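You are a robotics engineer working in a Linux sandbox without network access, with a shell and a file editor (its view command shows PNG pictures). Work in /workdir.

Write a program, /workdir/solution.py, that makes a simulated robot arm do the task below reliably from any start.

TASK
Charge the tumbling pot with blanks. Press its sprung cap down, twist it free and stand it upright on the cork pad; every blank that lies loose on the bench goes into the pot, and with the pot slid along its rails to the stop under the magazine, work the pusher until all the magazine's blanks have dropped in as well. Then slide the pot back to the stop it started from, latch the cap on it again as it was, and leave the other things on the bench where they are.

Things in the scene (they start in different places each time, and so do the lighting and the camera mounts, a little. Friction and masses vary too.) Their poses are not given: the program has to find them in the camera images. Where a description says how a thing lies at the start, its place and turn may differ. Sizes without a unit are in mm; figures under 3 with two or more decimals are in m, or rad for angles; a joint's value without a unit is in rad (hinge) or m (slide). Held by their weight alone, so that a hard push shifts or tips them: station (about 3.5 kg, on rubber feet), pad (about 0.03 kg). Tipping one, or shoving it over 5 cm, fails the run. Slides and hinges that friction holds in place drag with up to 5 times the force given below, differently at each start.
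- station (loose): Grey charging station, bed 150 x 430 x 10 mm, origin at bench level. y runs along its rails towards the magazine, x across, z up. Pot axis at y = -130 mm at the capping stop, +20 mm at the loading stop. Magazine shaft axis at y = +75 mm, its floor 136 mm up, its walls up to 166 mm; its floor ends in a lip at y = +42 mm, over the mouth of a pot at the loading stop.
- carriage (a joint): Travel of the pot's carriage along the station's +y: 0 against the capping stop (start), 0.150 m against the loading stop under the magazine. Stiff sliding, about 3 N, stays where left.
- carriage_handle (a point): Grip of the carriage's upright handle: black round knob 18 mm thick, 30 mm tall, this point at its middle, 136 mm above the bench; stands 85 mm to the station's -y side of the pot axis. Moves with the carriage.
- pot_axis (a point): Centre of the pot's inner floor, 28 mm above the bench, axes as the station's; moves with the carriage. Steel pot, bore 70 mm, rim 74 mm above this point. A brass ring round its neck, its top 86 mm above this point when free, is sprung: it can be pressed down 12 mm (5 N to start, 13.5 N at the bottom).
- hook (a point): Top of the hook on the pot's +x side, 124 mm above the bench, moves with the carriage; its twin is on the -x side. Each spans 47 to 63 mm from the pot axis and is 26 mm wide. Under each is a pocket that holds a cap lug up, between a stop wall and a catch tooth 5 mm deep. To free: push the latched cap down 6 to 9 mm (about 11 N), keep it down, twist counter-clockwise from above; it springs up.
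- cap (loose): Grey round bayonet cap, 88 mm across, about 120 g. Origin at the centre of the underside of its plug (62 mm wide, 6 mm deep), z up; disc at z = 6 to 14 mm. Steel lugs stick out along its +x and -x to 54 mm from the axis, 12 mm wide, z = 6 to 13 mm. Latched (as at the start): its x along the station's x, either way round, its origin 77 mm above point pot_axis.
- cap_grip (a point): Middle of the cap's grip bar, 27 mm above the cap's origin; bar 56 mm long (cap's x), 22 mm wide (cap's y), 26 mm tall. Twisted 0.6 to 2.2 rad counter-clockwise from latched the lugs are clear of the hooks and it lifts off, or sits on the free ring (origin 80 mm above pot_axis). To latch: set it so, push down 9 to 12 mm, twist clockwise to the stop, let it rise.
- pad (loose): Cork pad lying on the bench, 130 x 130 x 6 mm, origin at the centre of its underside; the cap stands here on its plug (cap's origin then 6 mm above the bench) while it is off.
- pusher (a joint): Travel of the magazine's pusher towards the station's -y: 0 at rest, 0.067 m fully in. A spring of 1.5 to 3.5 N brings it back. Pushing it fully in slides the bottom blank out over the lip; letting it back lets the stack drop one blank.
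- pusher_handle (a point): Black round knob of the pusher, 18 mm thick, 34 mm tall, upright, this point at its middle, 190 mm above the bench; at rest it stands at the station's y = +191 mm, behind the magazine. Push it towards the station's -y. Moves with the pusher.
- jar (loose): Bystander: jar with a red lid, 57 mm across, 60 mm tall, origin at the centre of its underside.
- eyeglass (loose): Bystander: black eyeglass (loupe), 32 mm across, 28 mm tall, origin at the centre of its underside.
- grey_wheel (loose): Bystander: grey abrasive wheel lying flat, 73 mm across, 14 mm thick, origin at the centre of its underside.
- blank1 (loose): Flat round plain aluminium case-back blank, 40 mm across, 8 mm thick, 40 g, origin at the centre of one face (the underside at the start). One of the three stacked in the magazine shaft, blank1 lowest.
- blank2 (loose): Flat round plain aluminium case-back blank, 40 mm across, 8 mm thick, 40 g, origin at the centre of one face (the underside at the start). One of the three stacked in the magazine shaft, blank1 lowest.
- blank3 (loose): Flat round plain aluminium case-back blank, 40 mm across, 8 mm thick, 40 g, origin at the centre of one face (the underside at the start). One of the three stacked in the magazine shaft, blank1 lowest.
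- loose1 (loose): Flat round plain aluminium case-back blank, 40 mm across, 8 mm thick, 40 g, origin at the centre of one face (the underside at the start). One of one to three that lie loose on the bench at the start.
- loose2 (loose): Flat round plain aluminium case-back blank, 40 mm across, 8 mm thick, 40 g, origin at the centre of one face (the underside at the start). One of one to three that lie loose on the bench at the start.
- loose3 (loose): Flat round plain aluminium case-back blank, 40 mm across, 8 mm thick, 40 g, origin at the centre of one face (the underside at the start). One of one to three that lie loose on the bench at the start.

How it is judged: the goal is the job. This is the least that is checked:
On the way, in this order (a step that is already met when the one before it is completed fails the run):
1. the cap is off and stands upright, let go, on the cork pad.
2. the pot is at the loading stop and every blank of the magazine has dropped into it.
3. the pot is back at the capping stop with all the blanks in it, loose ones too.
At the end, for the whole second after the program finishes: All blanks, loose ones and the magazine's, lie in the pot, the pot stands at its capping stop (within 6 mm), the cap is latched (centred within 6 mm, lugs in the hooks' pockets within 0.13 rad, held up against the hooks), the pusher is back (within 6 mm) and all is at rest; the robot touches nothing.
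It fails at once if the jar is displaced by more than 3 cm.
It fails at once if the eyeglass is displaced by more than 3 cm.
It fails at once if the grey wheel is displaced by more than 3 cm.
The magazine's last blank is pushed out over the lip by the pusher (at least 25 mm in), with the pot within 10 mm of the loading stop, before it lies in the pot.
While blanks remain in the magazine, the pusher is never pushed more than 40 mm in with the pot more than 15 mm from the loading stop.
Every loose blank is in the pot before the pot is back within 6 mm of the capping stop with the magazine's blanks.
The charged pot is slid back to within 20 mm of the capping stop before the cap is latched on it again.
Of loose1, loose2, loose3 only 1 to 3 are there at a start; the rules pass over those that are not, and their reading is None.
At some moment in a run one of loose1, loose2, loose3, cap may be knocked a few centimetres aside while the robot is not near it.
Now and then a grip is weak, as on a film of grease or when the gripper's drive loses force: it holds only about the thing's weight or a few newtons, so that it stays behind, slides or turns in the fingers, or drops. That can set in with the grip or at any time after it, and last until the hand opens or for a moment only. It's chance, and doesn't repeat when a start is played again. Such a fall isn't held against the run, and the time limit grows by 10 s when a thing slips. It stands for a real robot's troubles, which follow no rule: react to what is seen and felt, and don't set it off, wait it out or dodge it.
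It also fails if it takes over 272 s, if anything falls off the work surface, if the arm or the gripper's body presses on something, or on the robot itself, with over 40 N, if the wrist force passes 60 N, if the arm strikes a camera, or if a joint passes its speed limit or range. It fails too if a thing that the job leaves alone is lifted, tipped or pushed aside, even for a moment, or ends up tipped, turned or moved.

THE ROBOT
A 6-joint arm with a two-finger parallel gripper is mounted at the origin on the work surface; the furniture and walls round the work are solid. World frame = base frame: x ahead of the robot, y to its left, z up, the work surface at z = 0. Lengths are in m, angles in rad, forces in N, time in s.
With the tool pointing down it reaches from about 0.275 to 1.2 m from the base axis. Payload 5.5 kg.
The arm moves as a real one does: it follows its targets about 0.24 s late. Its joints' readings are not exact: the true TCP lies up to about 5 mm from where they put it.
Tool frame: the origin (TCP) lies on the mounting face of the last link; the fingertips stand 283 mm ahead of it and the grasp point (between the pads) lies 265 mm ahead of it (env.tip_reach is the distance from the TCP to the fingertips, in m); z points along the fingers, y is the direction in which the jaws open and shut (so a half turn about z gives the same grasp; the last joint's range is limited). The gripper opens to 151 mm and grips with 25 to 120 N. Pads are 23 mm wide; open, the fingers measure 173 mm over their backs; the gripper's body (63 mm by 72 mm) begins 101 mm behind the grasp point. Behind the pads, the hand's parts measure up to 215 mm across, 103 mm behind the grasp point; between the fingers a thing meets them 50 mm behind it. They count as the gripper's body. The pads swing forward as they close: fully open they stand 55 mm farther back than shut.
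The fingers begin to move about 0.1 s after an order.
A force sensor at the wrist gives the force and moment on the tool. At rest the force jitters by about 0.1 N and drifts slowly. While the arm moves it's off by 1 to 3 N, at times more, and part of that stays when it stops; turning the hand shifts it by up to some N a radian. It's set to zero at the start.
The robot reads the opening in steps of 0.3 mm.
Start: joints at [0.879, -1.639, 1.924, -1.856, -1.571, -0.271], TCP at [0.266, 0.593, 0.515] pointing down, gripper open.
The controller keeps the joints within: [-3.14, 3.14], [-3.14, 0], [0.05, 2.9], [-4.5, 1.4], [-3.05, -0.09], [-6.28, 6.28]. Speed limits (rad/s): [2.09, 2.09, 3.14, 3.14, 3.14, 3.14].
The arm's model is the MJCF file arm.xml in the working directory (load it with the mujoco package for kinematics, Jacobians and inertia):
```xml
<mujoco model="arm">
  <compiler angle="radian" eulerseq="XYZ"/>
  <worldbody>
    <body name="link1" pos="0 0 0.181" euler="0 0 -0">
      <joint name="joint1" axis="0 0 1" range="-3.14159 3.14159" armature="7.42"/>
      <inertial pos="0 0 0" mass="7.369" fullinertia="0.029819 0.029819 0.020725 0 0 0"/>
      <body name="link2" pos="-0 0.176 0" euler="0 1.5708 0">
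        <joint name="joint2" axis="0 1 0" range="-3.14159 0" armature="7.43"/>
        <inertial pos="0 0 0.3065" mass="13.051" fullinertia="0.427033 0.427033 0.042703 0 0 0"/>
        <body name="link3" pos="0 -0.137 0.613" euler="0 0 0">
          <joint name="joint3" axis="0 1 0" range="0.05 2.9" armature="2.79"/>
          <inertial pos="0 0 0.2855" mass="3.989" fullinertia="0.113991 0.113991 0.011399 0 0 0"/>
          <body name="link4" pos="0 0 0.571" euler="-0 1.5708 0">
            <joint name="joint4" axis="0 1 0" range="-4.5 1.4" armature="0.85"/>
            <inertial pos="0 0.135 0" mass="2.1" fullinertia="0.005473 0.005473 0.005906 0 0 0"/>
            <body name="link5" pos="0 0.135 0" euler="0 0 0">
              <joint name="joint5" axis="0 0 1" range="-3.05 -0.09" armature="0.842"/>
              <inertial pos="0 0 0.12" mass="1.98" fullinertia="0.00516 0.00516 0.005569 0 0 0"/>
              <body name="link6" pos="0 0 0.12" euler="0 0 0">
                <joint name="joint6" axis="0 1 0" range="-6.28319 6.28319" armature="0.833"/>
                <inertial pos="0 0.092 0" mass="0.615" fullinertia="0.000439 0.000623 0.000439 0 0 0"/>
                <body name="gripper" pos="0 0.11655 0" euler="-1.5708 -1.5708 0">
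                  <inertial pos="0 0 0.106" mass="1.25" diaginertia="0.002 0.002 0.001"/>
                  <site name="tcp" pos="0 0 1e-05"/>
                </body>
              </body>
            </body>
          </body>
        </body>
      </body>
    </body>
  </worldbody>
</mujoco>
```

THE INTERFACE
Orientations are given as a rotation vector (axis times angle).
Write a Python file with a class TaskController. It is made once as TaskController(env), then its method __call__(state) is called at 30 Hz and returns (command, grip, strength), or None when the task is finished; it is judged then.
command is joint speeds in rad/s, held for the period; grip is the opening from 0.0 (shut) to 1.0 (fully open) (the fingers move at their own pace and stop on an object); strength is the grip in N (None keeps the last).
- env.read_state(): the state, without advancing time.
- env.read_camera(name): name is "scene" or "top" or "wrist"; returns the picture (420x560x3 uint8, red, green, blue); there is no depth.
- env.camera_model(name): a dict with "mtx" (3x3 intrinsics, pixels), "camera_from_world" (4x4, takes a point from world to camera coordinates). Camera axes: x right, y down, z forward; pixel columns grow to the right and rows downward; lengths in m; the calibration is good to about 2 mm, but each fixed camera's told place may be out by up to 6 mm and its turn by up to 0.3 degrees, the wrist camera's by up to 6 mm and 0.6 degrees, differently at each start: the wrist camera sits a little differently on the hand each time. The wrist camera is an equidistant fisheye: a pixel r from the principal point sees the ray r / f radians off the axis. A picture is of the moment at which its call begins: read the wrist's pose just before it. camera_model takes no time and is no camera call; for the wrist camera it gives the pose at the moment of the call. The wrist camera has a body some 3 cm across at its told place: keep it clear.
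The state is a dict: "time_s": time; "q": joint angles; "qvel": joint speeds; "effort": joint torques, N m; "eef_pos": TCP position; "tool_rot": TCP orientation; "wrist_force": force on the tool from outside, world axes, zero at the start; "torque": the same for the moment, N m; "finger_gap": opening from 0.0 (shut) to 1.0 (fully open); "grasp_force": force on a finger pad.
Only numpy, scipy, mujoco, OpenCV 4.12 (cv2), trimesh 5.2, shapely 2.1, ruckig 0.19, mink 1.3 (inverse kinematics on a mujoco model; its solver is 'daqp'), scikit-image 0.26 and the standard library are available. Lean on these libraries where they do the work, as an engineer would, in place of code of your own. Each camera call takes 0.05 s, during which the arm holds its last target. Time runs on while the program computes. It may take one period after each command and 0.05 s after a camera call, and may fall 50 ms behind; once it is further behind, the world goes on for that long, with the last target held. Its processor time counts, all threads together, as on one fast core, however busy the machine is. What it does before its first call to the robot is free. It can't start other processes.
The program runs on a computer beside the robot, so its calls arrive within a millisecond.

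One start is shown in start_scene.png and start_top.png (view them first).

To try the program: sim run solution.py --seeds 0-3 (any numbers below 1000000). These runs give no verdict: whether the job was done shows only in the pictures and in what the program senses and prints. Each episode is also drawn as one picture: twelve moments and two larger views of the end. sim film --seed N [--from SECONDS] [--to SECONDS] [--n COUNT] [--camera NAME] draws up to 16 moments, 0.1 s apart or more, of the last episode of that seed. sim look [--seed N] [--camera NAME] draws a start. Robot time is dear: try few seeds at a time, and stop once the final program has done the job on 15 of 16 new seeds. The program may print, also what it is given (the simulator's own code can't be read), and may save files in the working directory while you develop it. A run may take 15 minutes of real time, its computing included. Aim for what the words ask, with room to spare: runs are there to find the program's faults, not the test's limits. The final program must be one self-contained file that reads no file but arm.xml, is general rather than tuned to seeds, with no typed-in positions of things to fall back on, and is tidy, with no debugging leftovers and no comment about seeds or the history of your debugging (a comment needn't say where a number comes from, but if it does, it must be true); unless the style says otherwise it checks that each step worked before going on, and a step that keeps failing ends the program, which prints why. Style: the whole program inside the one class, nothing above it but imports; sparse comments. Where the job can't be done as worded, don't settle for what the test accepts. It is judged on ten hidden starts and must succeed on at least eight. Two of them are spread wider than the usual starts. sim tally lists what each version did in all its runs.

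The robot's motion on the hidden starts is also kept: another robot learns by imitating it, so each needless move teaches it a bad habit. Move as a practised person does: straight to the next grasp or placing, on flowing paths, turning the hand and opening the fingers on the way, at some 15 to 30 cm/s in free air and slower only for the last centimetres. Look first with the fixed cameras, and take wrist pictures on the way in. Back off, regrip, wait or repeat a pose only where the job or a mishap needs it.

View /workdir/start_scene.png

View /workdir/start_top.png

```bash
cd /workdir; ls -la; cat arm.xml; sim --help; sim run --help; sim look --help; sim film --help; nproc; python -V
```

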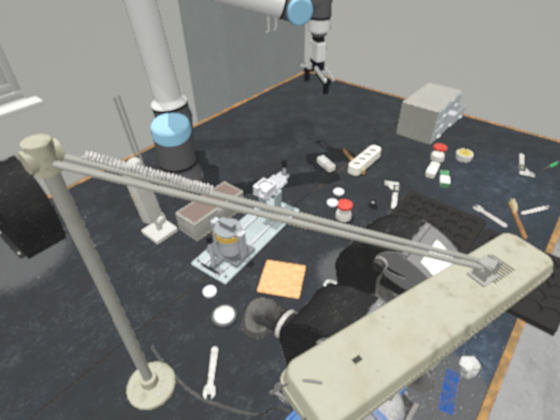

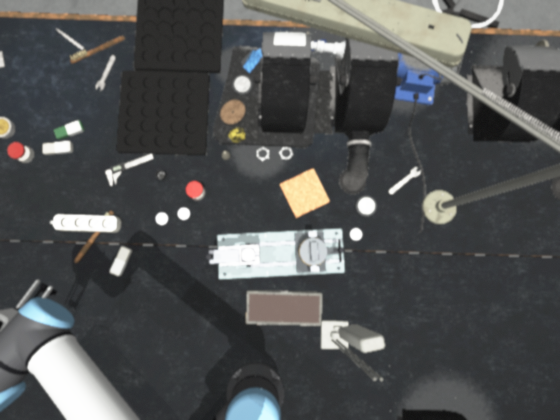

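```text
total 592
drwxr-xr-x  3 agent agent   4096 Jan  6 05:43 .
drwxr-xr-x 23 root  root    4096 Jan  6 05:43 ..
-rw-r--r--  1 agent agent   1915 Jan  1  1970 arm.xml
drwxr-xr-x  2 agent agent   4096 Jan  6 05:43 pics
-rw-r--r--  1 agent agent 295407 Jan  1  1970 start_scene.png
-rw-r--r--  1 agent agent 290000 Jan  1  1970 start_top.png
<mujoco model="arm">
  <compiler angle="radian" eulerseq="XYZ"/>
  <worldbody>
    <body name="link1" pos="0 0 0.181" euler="0 0 -0">
      <joint name="joint1" axis="0 0 1" range="-3.14159 3.14159" armature="7.42"/>
      <inertial pos="0 0 0" mass="7.369" fullinertia="0.029819 0.029819 0.020725 0 0 0"/>
      <body name="link2" pos="-0 0.176 0" euler="0 1.5708 0">
        <joint name="joint2" axis="0 1 0" range="-3.14159 0" armature="7.43"/>
        <inertial pos="0 0 0.3065" mass="13.051" fullinertia="0.427033 0.427033 0.042703 0 0 0"/>
        <body name="link3" pos="0 -0.137 0.613" euler="0 0 0">
          <joint name="joint3" axis="0 1 0" range="0.05 2.9" armature="2.79"/>
          <inertial pos="0 0 0.2855" mass="3.989" fullinertia="0.113991 0.113991 0.011399 0 0 0"/>
          <body name="link4" pos="0 0 0.571" euler="-0 1.5708 0">
            <joint name="joint4" axis="0 1 0" range="-4.5 1.4" armature="0.85"/>
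            <inertial pos="0 0.135 0" mass="2.1" fullinertia="0.005473 0.005473 0.005906 0 0 0"/>
            <body name="link5" pos="0 0.135 0" euler="0 0 0">
              <joint name="joint5" axis="0 0 1" range="-3.05 -0.09" armature="0.842"/>
              <inertial pos="0 0 0.12" mass="1.98" fullinertia="0.00516 0.00516 0.005569 0 0 0"/>
              <body name="link6" pos="0 0 0.12" euler="0 0 0">
                <joint name="joint6" axis="0 1 0" range="-6.28319 6.28319" armature="0.833"/>
                <inertial pos="0 0.092 0" mass="0.615" fullinertia="0.000439 0.000623 0.000439 0 0 0"/>
                <body name="gripper" pos="0 0.11655 0" euler="-1.5708 -1.5708 0">
                  <inertial pos="0 0 0.106" mass="1.25" diaginertia="0.002 0.002 0.001"/>
                  <site name="tcp" pos="0 0 1e-05"/>
                </body>
              </body>
            </body>
          </body>
        </body>
      </body>
    </body>
  </worldbody>
</mujoco>usage: sim [-h] {run,look,film,tally} ...

positional arguments:
  {run,look,film,tally}

options:
  -h, --help            show this help message and exit
usage: sim run [-h] [--seeds SEEDS] [--film] program

positional arguments:
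  program

options:
  -h, --help     show this help message and exit
  --seeds SEEDS
  --film
usage: sim look [-h] [--seed SEED] [--camera CAMERA]

options:
  -h, --help       show this help message and exit
  --seed SEED
  --camera CAMERA
usage: sim film [-h] [--seed SEED] [--from START] [--to STOP] [--n N]
                [--camera CAMERA]

options:
  -h, --help       show this help message and exit
  --seed SEED
  --from START
  --to STOP
  --n N
  --camera CAMERA
4
Python 3.13.15
```

```bash
cd /workdir; for s in 0 1 2 3; do sim look --seed $s --camera top; done; sim look --seed 0 --camera wrist; sim look --seed 0; ls pics; sim tally
```

```text
picture: /workdir/pics/look_1.png
picture: /workdir/pics/look_2.png
picture: /workdir/pics/look_3.png
picture: /workdir/pics/look_4.png
picture: /workdir/pics/look_5.png
picture: /workdir/pics/look_6.png
look_1.png
look_2.png
look_3.png
look_4.png
look_5.png
look_6.png
no runs yet
```

```bash
cd /workdir; python -c "
import cv2,numpy as np
im=[cv2.imread(f'pics/look_{i}.png') for i in range(1,7)]
print([i.shape for i in im])
cv2.imwrite('m.png',np.vstack([np.hstack(im[0:2]),np.hstack(im[2:4]),np.hstack(im[4:6])]))
a=cv2.imread('start_top.png')
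cv2.imwrite('z.png',cv2.resize(a[130:360,130:430],None,fx=5,fy=5,interpolation=cv2.INTER_CUBIC))
a=cv2.imread('start_scene.png')
cv2.imwrite('z2.png',cv2.resize(a[140:350,140:400],None,fx=5,fy=5,interpolation=cv2.INTER_CUBIC))
"
```

View /workdir/m.png

View /workdir/z.png

View /workdir/z2.png

```text
[(420, 560, 3), (420, 560, 3), (420, 560, 3), (420, 560, 3), (420, 560, 3), (420, 560, 3)]
```

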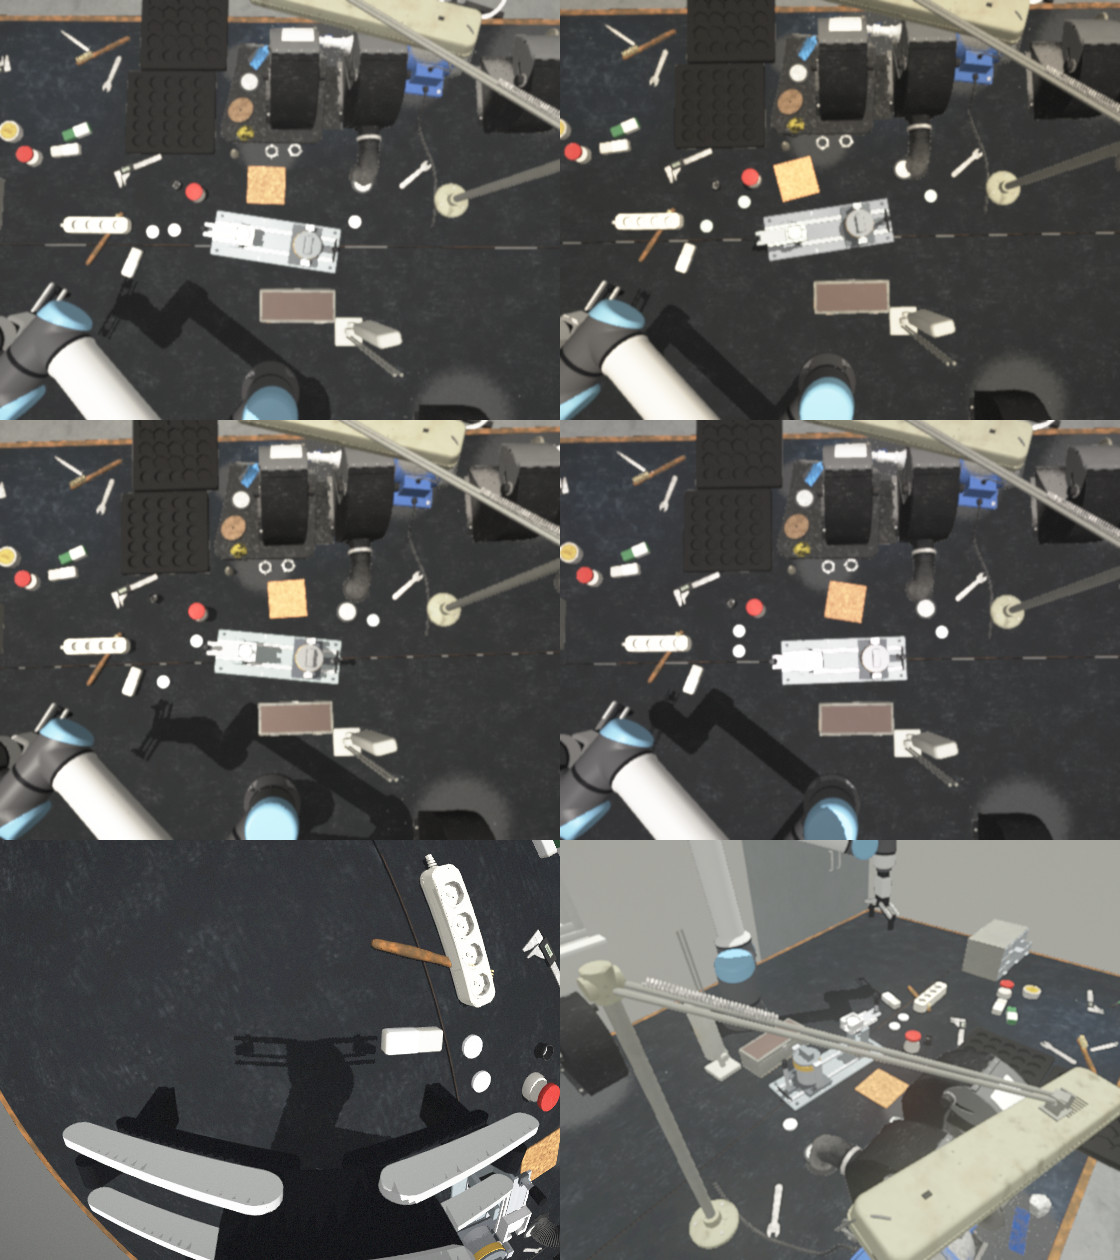

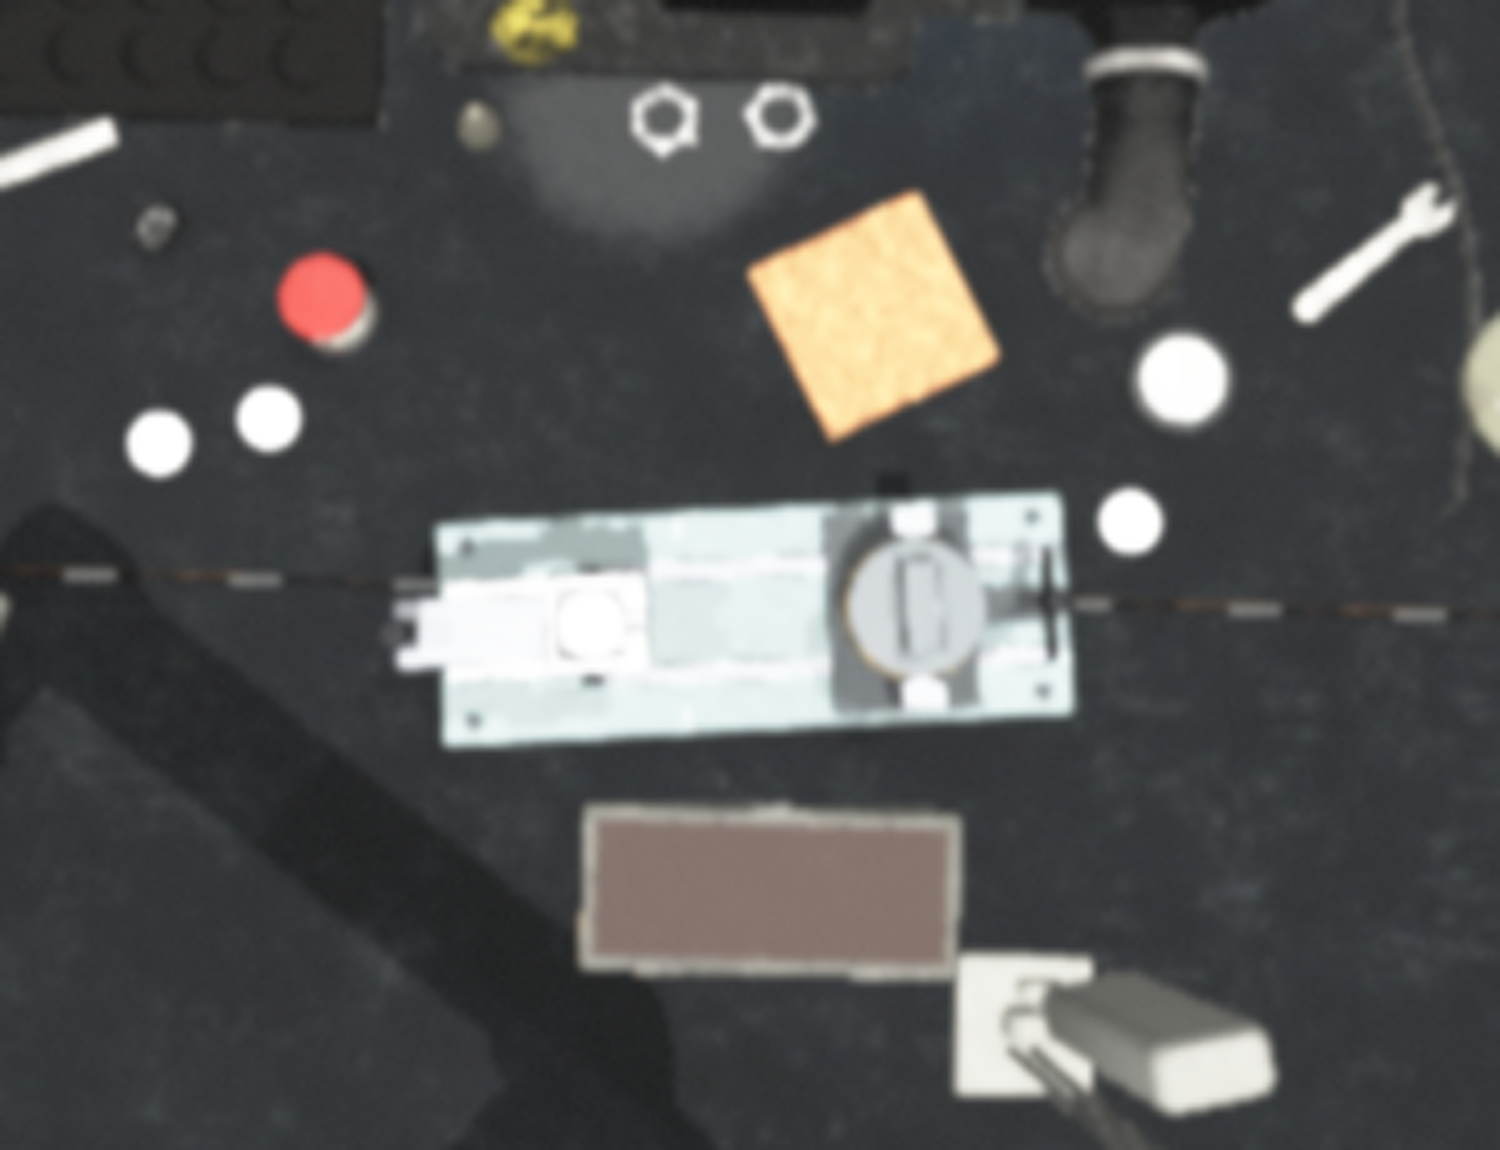

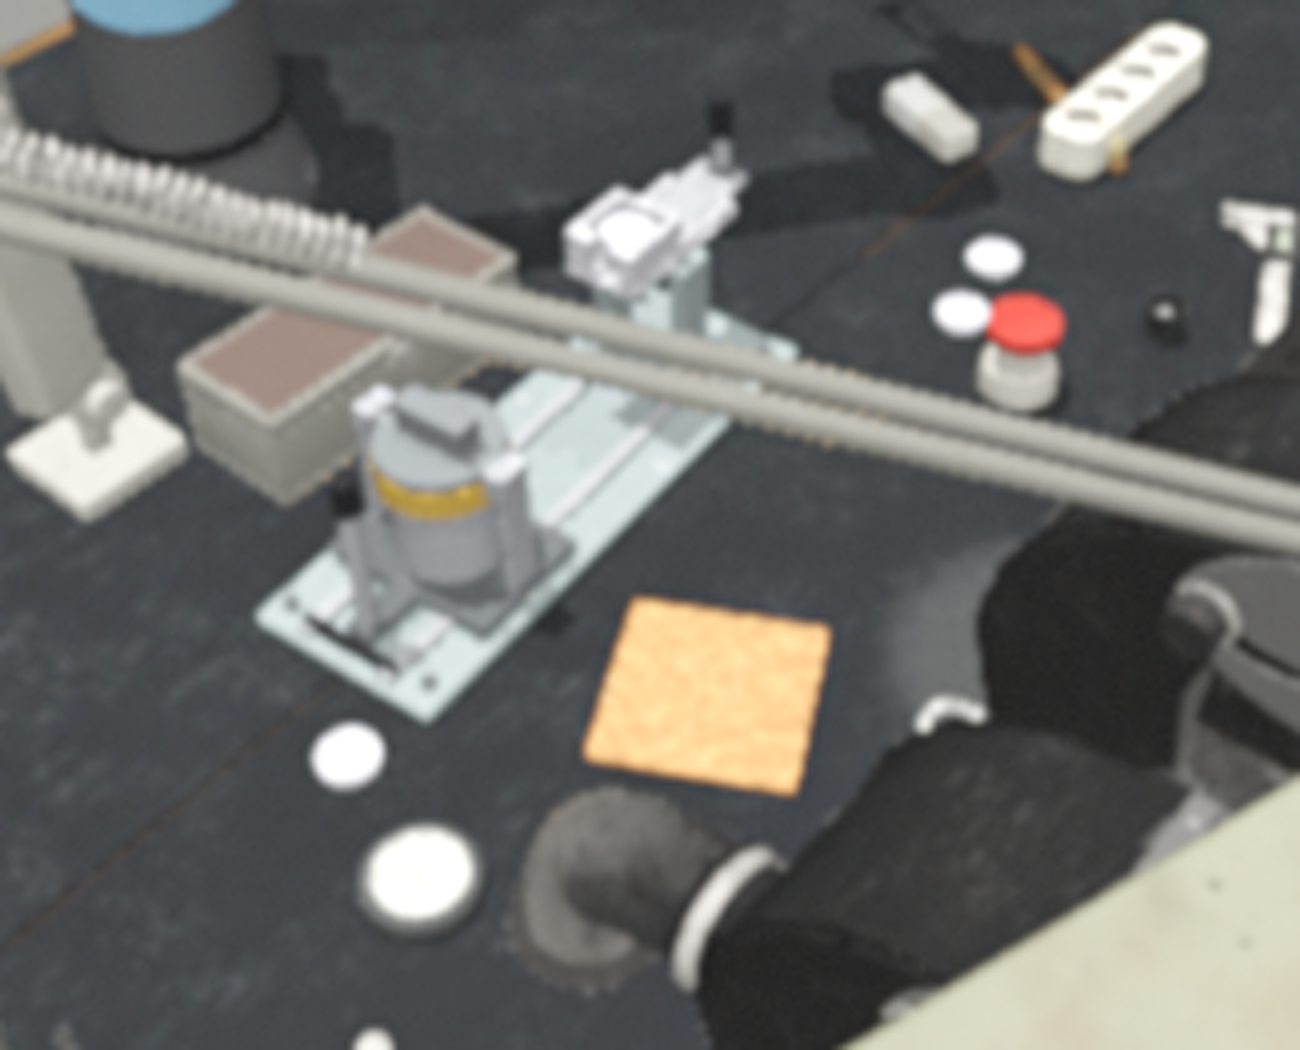

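```bash
cd /workdir; mkdir -p d looks; for s in $(seq 4 27); do p=$(sim look --seed $s --camera top | cut -d' ' -f2); cp $p looks/top_$s.png; done
for s in 0 1 2 3; do cp pics/look_$((s+1)).png looks/top_$s.png; done
python -c "
import cv2,numpy as np
im=[cv2.imread(f'looks/top_{i}.png')[120:350,80:460] for i in range(4,28)]
cv2.imwrite('m.png',np.vstack([np.hstack(im[i:i+4]) for i in range(0,24,4)]))
"
cat > probe0.py <<'E'
import numpy as np, pickle, time
class TaskController:
    def __init__(s, env):
        s.env=env
        print([a for a in dir(env) if not a.startswith('_')], env.tip_reach)
        st=env.read_state(); print(st)
        d={'st':st}
        for n in ('top','scene','wrist'):
            m=env.camera_model(n); print(n,m); d[n]=(m,env.read_camera(n))
        pickle.dump(d,open('d/p0.pkl','wb'))
    def __call__(s,state):
        return None
E
sim run probe0.py --seeds 0
```

View /workdir/m.png

```text
seed 0: ran (1.45 s)
  peaks (forces smoothed over 0.04 s; joint_speed as a share of its limit): {'wrist_N': 0.03, 'joint_speed': 0.0}
  printed:
    ['MotionError', 'camera_model', 'read_camera', 'read_state', 'tip_reach'] 0.2832
    {'time_s': 0.0, 'q': array([ 0.87899424, -1.63870302,  1.92421094, -1.85629787, -1.57079926,
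           -0.27101511]), 'qvel': array([ 4.48984340e-04, -2.53082794e-04, -1.07825391e-03, -3.30460210e-04,
           -1.08031852e-03, -8.34597421e-05]), 'effort': array([ 1.09586970e-02, -4.01686011e+01, -4.71317304e+01, -4.52595937e+00,
            2.92019432e-03,  5.83525922e-03]), 'eef_pos': array([0.26552971, 0.59330309, 0.5152052 ]), 'tool_rot': array([ 2.63638844e+00,  1.70851715e+00, -8.18359330e-06]), 'wrist_force': array([0., 0., 0.]), 'torque': array([-2.98966499e-05, -4.20655416e-04,  2.54458836e-04]), 'grasp_force': 0.0, 'finger_gap': 1.0003315649867375}
    top {'mtx': array([[417.99447426,   0.        , 270.52550991],
           [  0.        , 417.99447426, 218.0160851 ],
           [  0.        ,   0.        ,   1.        ]]), 'camera_from_world': array([[ 2.66933524e-03, -9.99994923e-01,  1.74038423e-03,
             6.33859924e-04],
           [-9.95421510e-01, -2.82340576e-03, -9.55408056e-02,
             5.75287700e-01],
           [ 9.55452344e-02, -1.47738546e-03, -9.95423993e-01,
             1.39193118e+00],
           [ 0.00000000e+00,  0.00000000e+00,  0.00000000e+00,
             1.00000000e+00]])}
    scene {'mtx': array([[384.43728623,   0.        , 277.33286808],
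           [  0.        , 384.43728623, 207.2291992 ],
           [  0.        ,   0.        ,   1.        ]]), 'camera_from_world': array([[ 0.76698104,  0.64135568, -0.02007415, -0.39310131],
           [ 0.39358943, -0.49493082, -0.77468112, -0.11701683],
           [-0.50678145,  0.58626476, -0.63203338,  1.63240644],
           [ 0.        ,  0.        ,  0.        ,  1.        ]])}
    wrist {'mtx': array([[325.1922621 ,   0.        , 272.94220786],
           [  0.        , 325.1922621 , 209.77737008],
           [  0.        ,   0.        ,   1.        ]]), 'camera_from_world': array([[ 9.12317709e-01, -4.09482532e-01, -6.73770760e-04,
             1.70718656e-02],
           [-3.87205534e-01, -8.63218058e-01,  3.23923540e-01,
             5.52228747e-01],
           [-1.33222642e-01, -2.95260294e-01, -9.46083023e-01,
             6.69933943e-01],
           [ 0.00000000e+00,  0.00000000e+00,  0.00000000e+00,
             1.00000000e+00]])}
1 run
```

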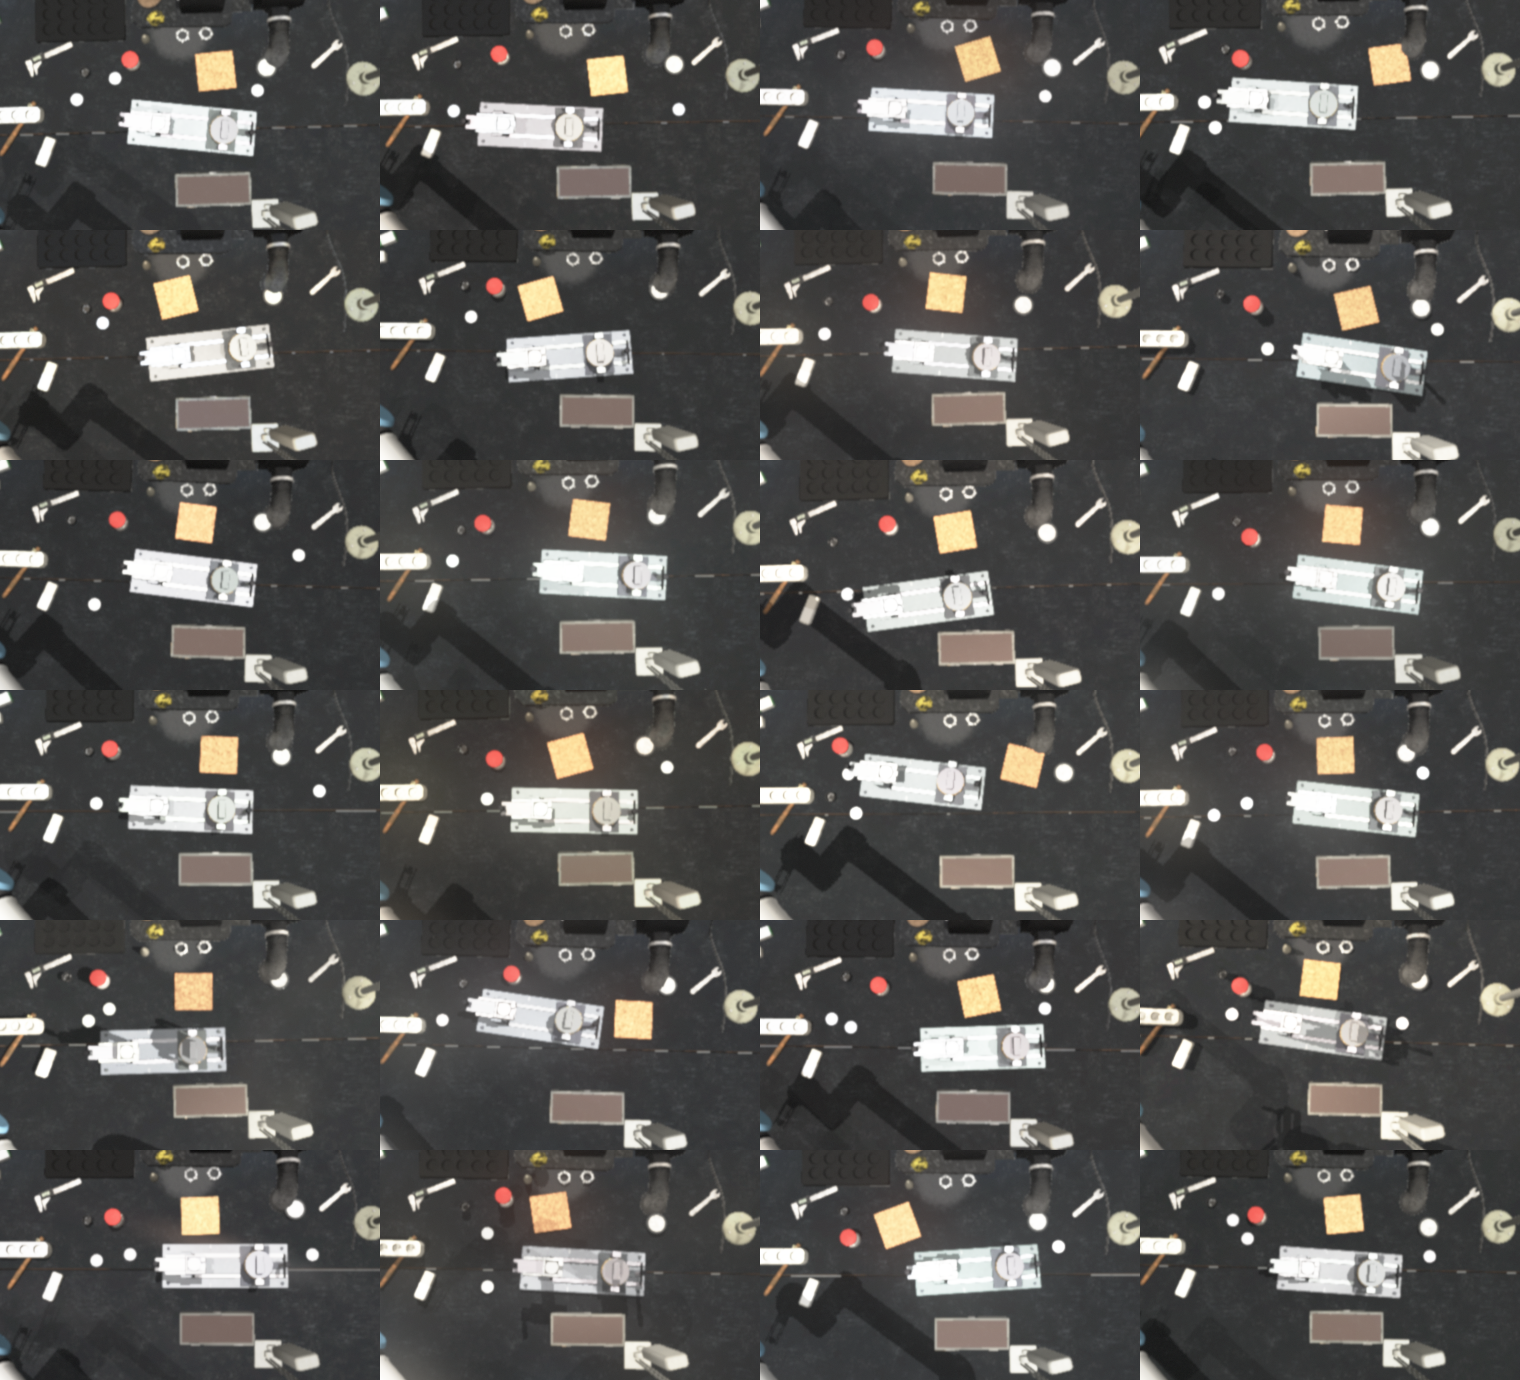

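```bash
cd /workdir; cat > g.py <<'E'
import pickle,numpy as np,cv2
from scipy.spatial.transform import Rotation as R
np.set_printoptions(precision=4,suppress=True)
d=pickle.load(open('d/p0.pkl','rb'))
st=d['st'];T=np.eye(4);T[:3,:3]=R.from_rotvec(st['tool_rot']).as_matrix();T[:3,3]=st['eef_pos']
print(T)
for n in ('top','scene','wrist'): print(n,np.linalg.inv(d[n][0]['camera_from_world'])[:3,3])
print(np.linalg.inv(T)@np.linalg.inv(d['wrist'][0]['camera_from_world']))
for n in ('top','scene','wrist'):
    im=cv2.resize(d[n][1][...,::-1],None,fx=3,fy=3,interpolation=cv2.INTER_CUBIC)
    if n=='wrist': im=(255*(im/255.)**0.6).astype(np.uint8)
    cv2.imwrite(n+'.png',im)
E
python g.py
```

View /workdir/wrist.png

View /workdir/top.png

View /workdir/scene.png

```text
[[ 0.4085  0.9128 -0.      0.2655]
 [ 0.9128 -0.4085 -0.      0.5933]
 [-0.      0.     -1.      0.5152]
 [ 0.      0.      0.      1.    ]]
top [0.4397 0.0043 1.4405]
scene [ 1.1748 -0.7628  0.9332]
wrist [0.2875 0.6815 0.4549]
[[-0.0011 -0.9461 -0.3239  0.0895]
 [ 1.     -0.0008 -0.001  -0.016 ]
 [ 0.0007 -0.3239  0.9461  0.0603]
 [ 0.      0.      0.      1.    ]]
```

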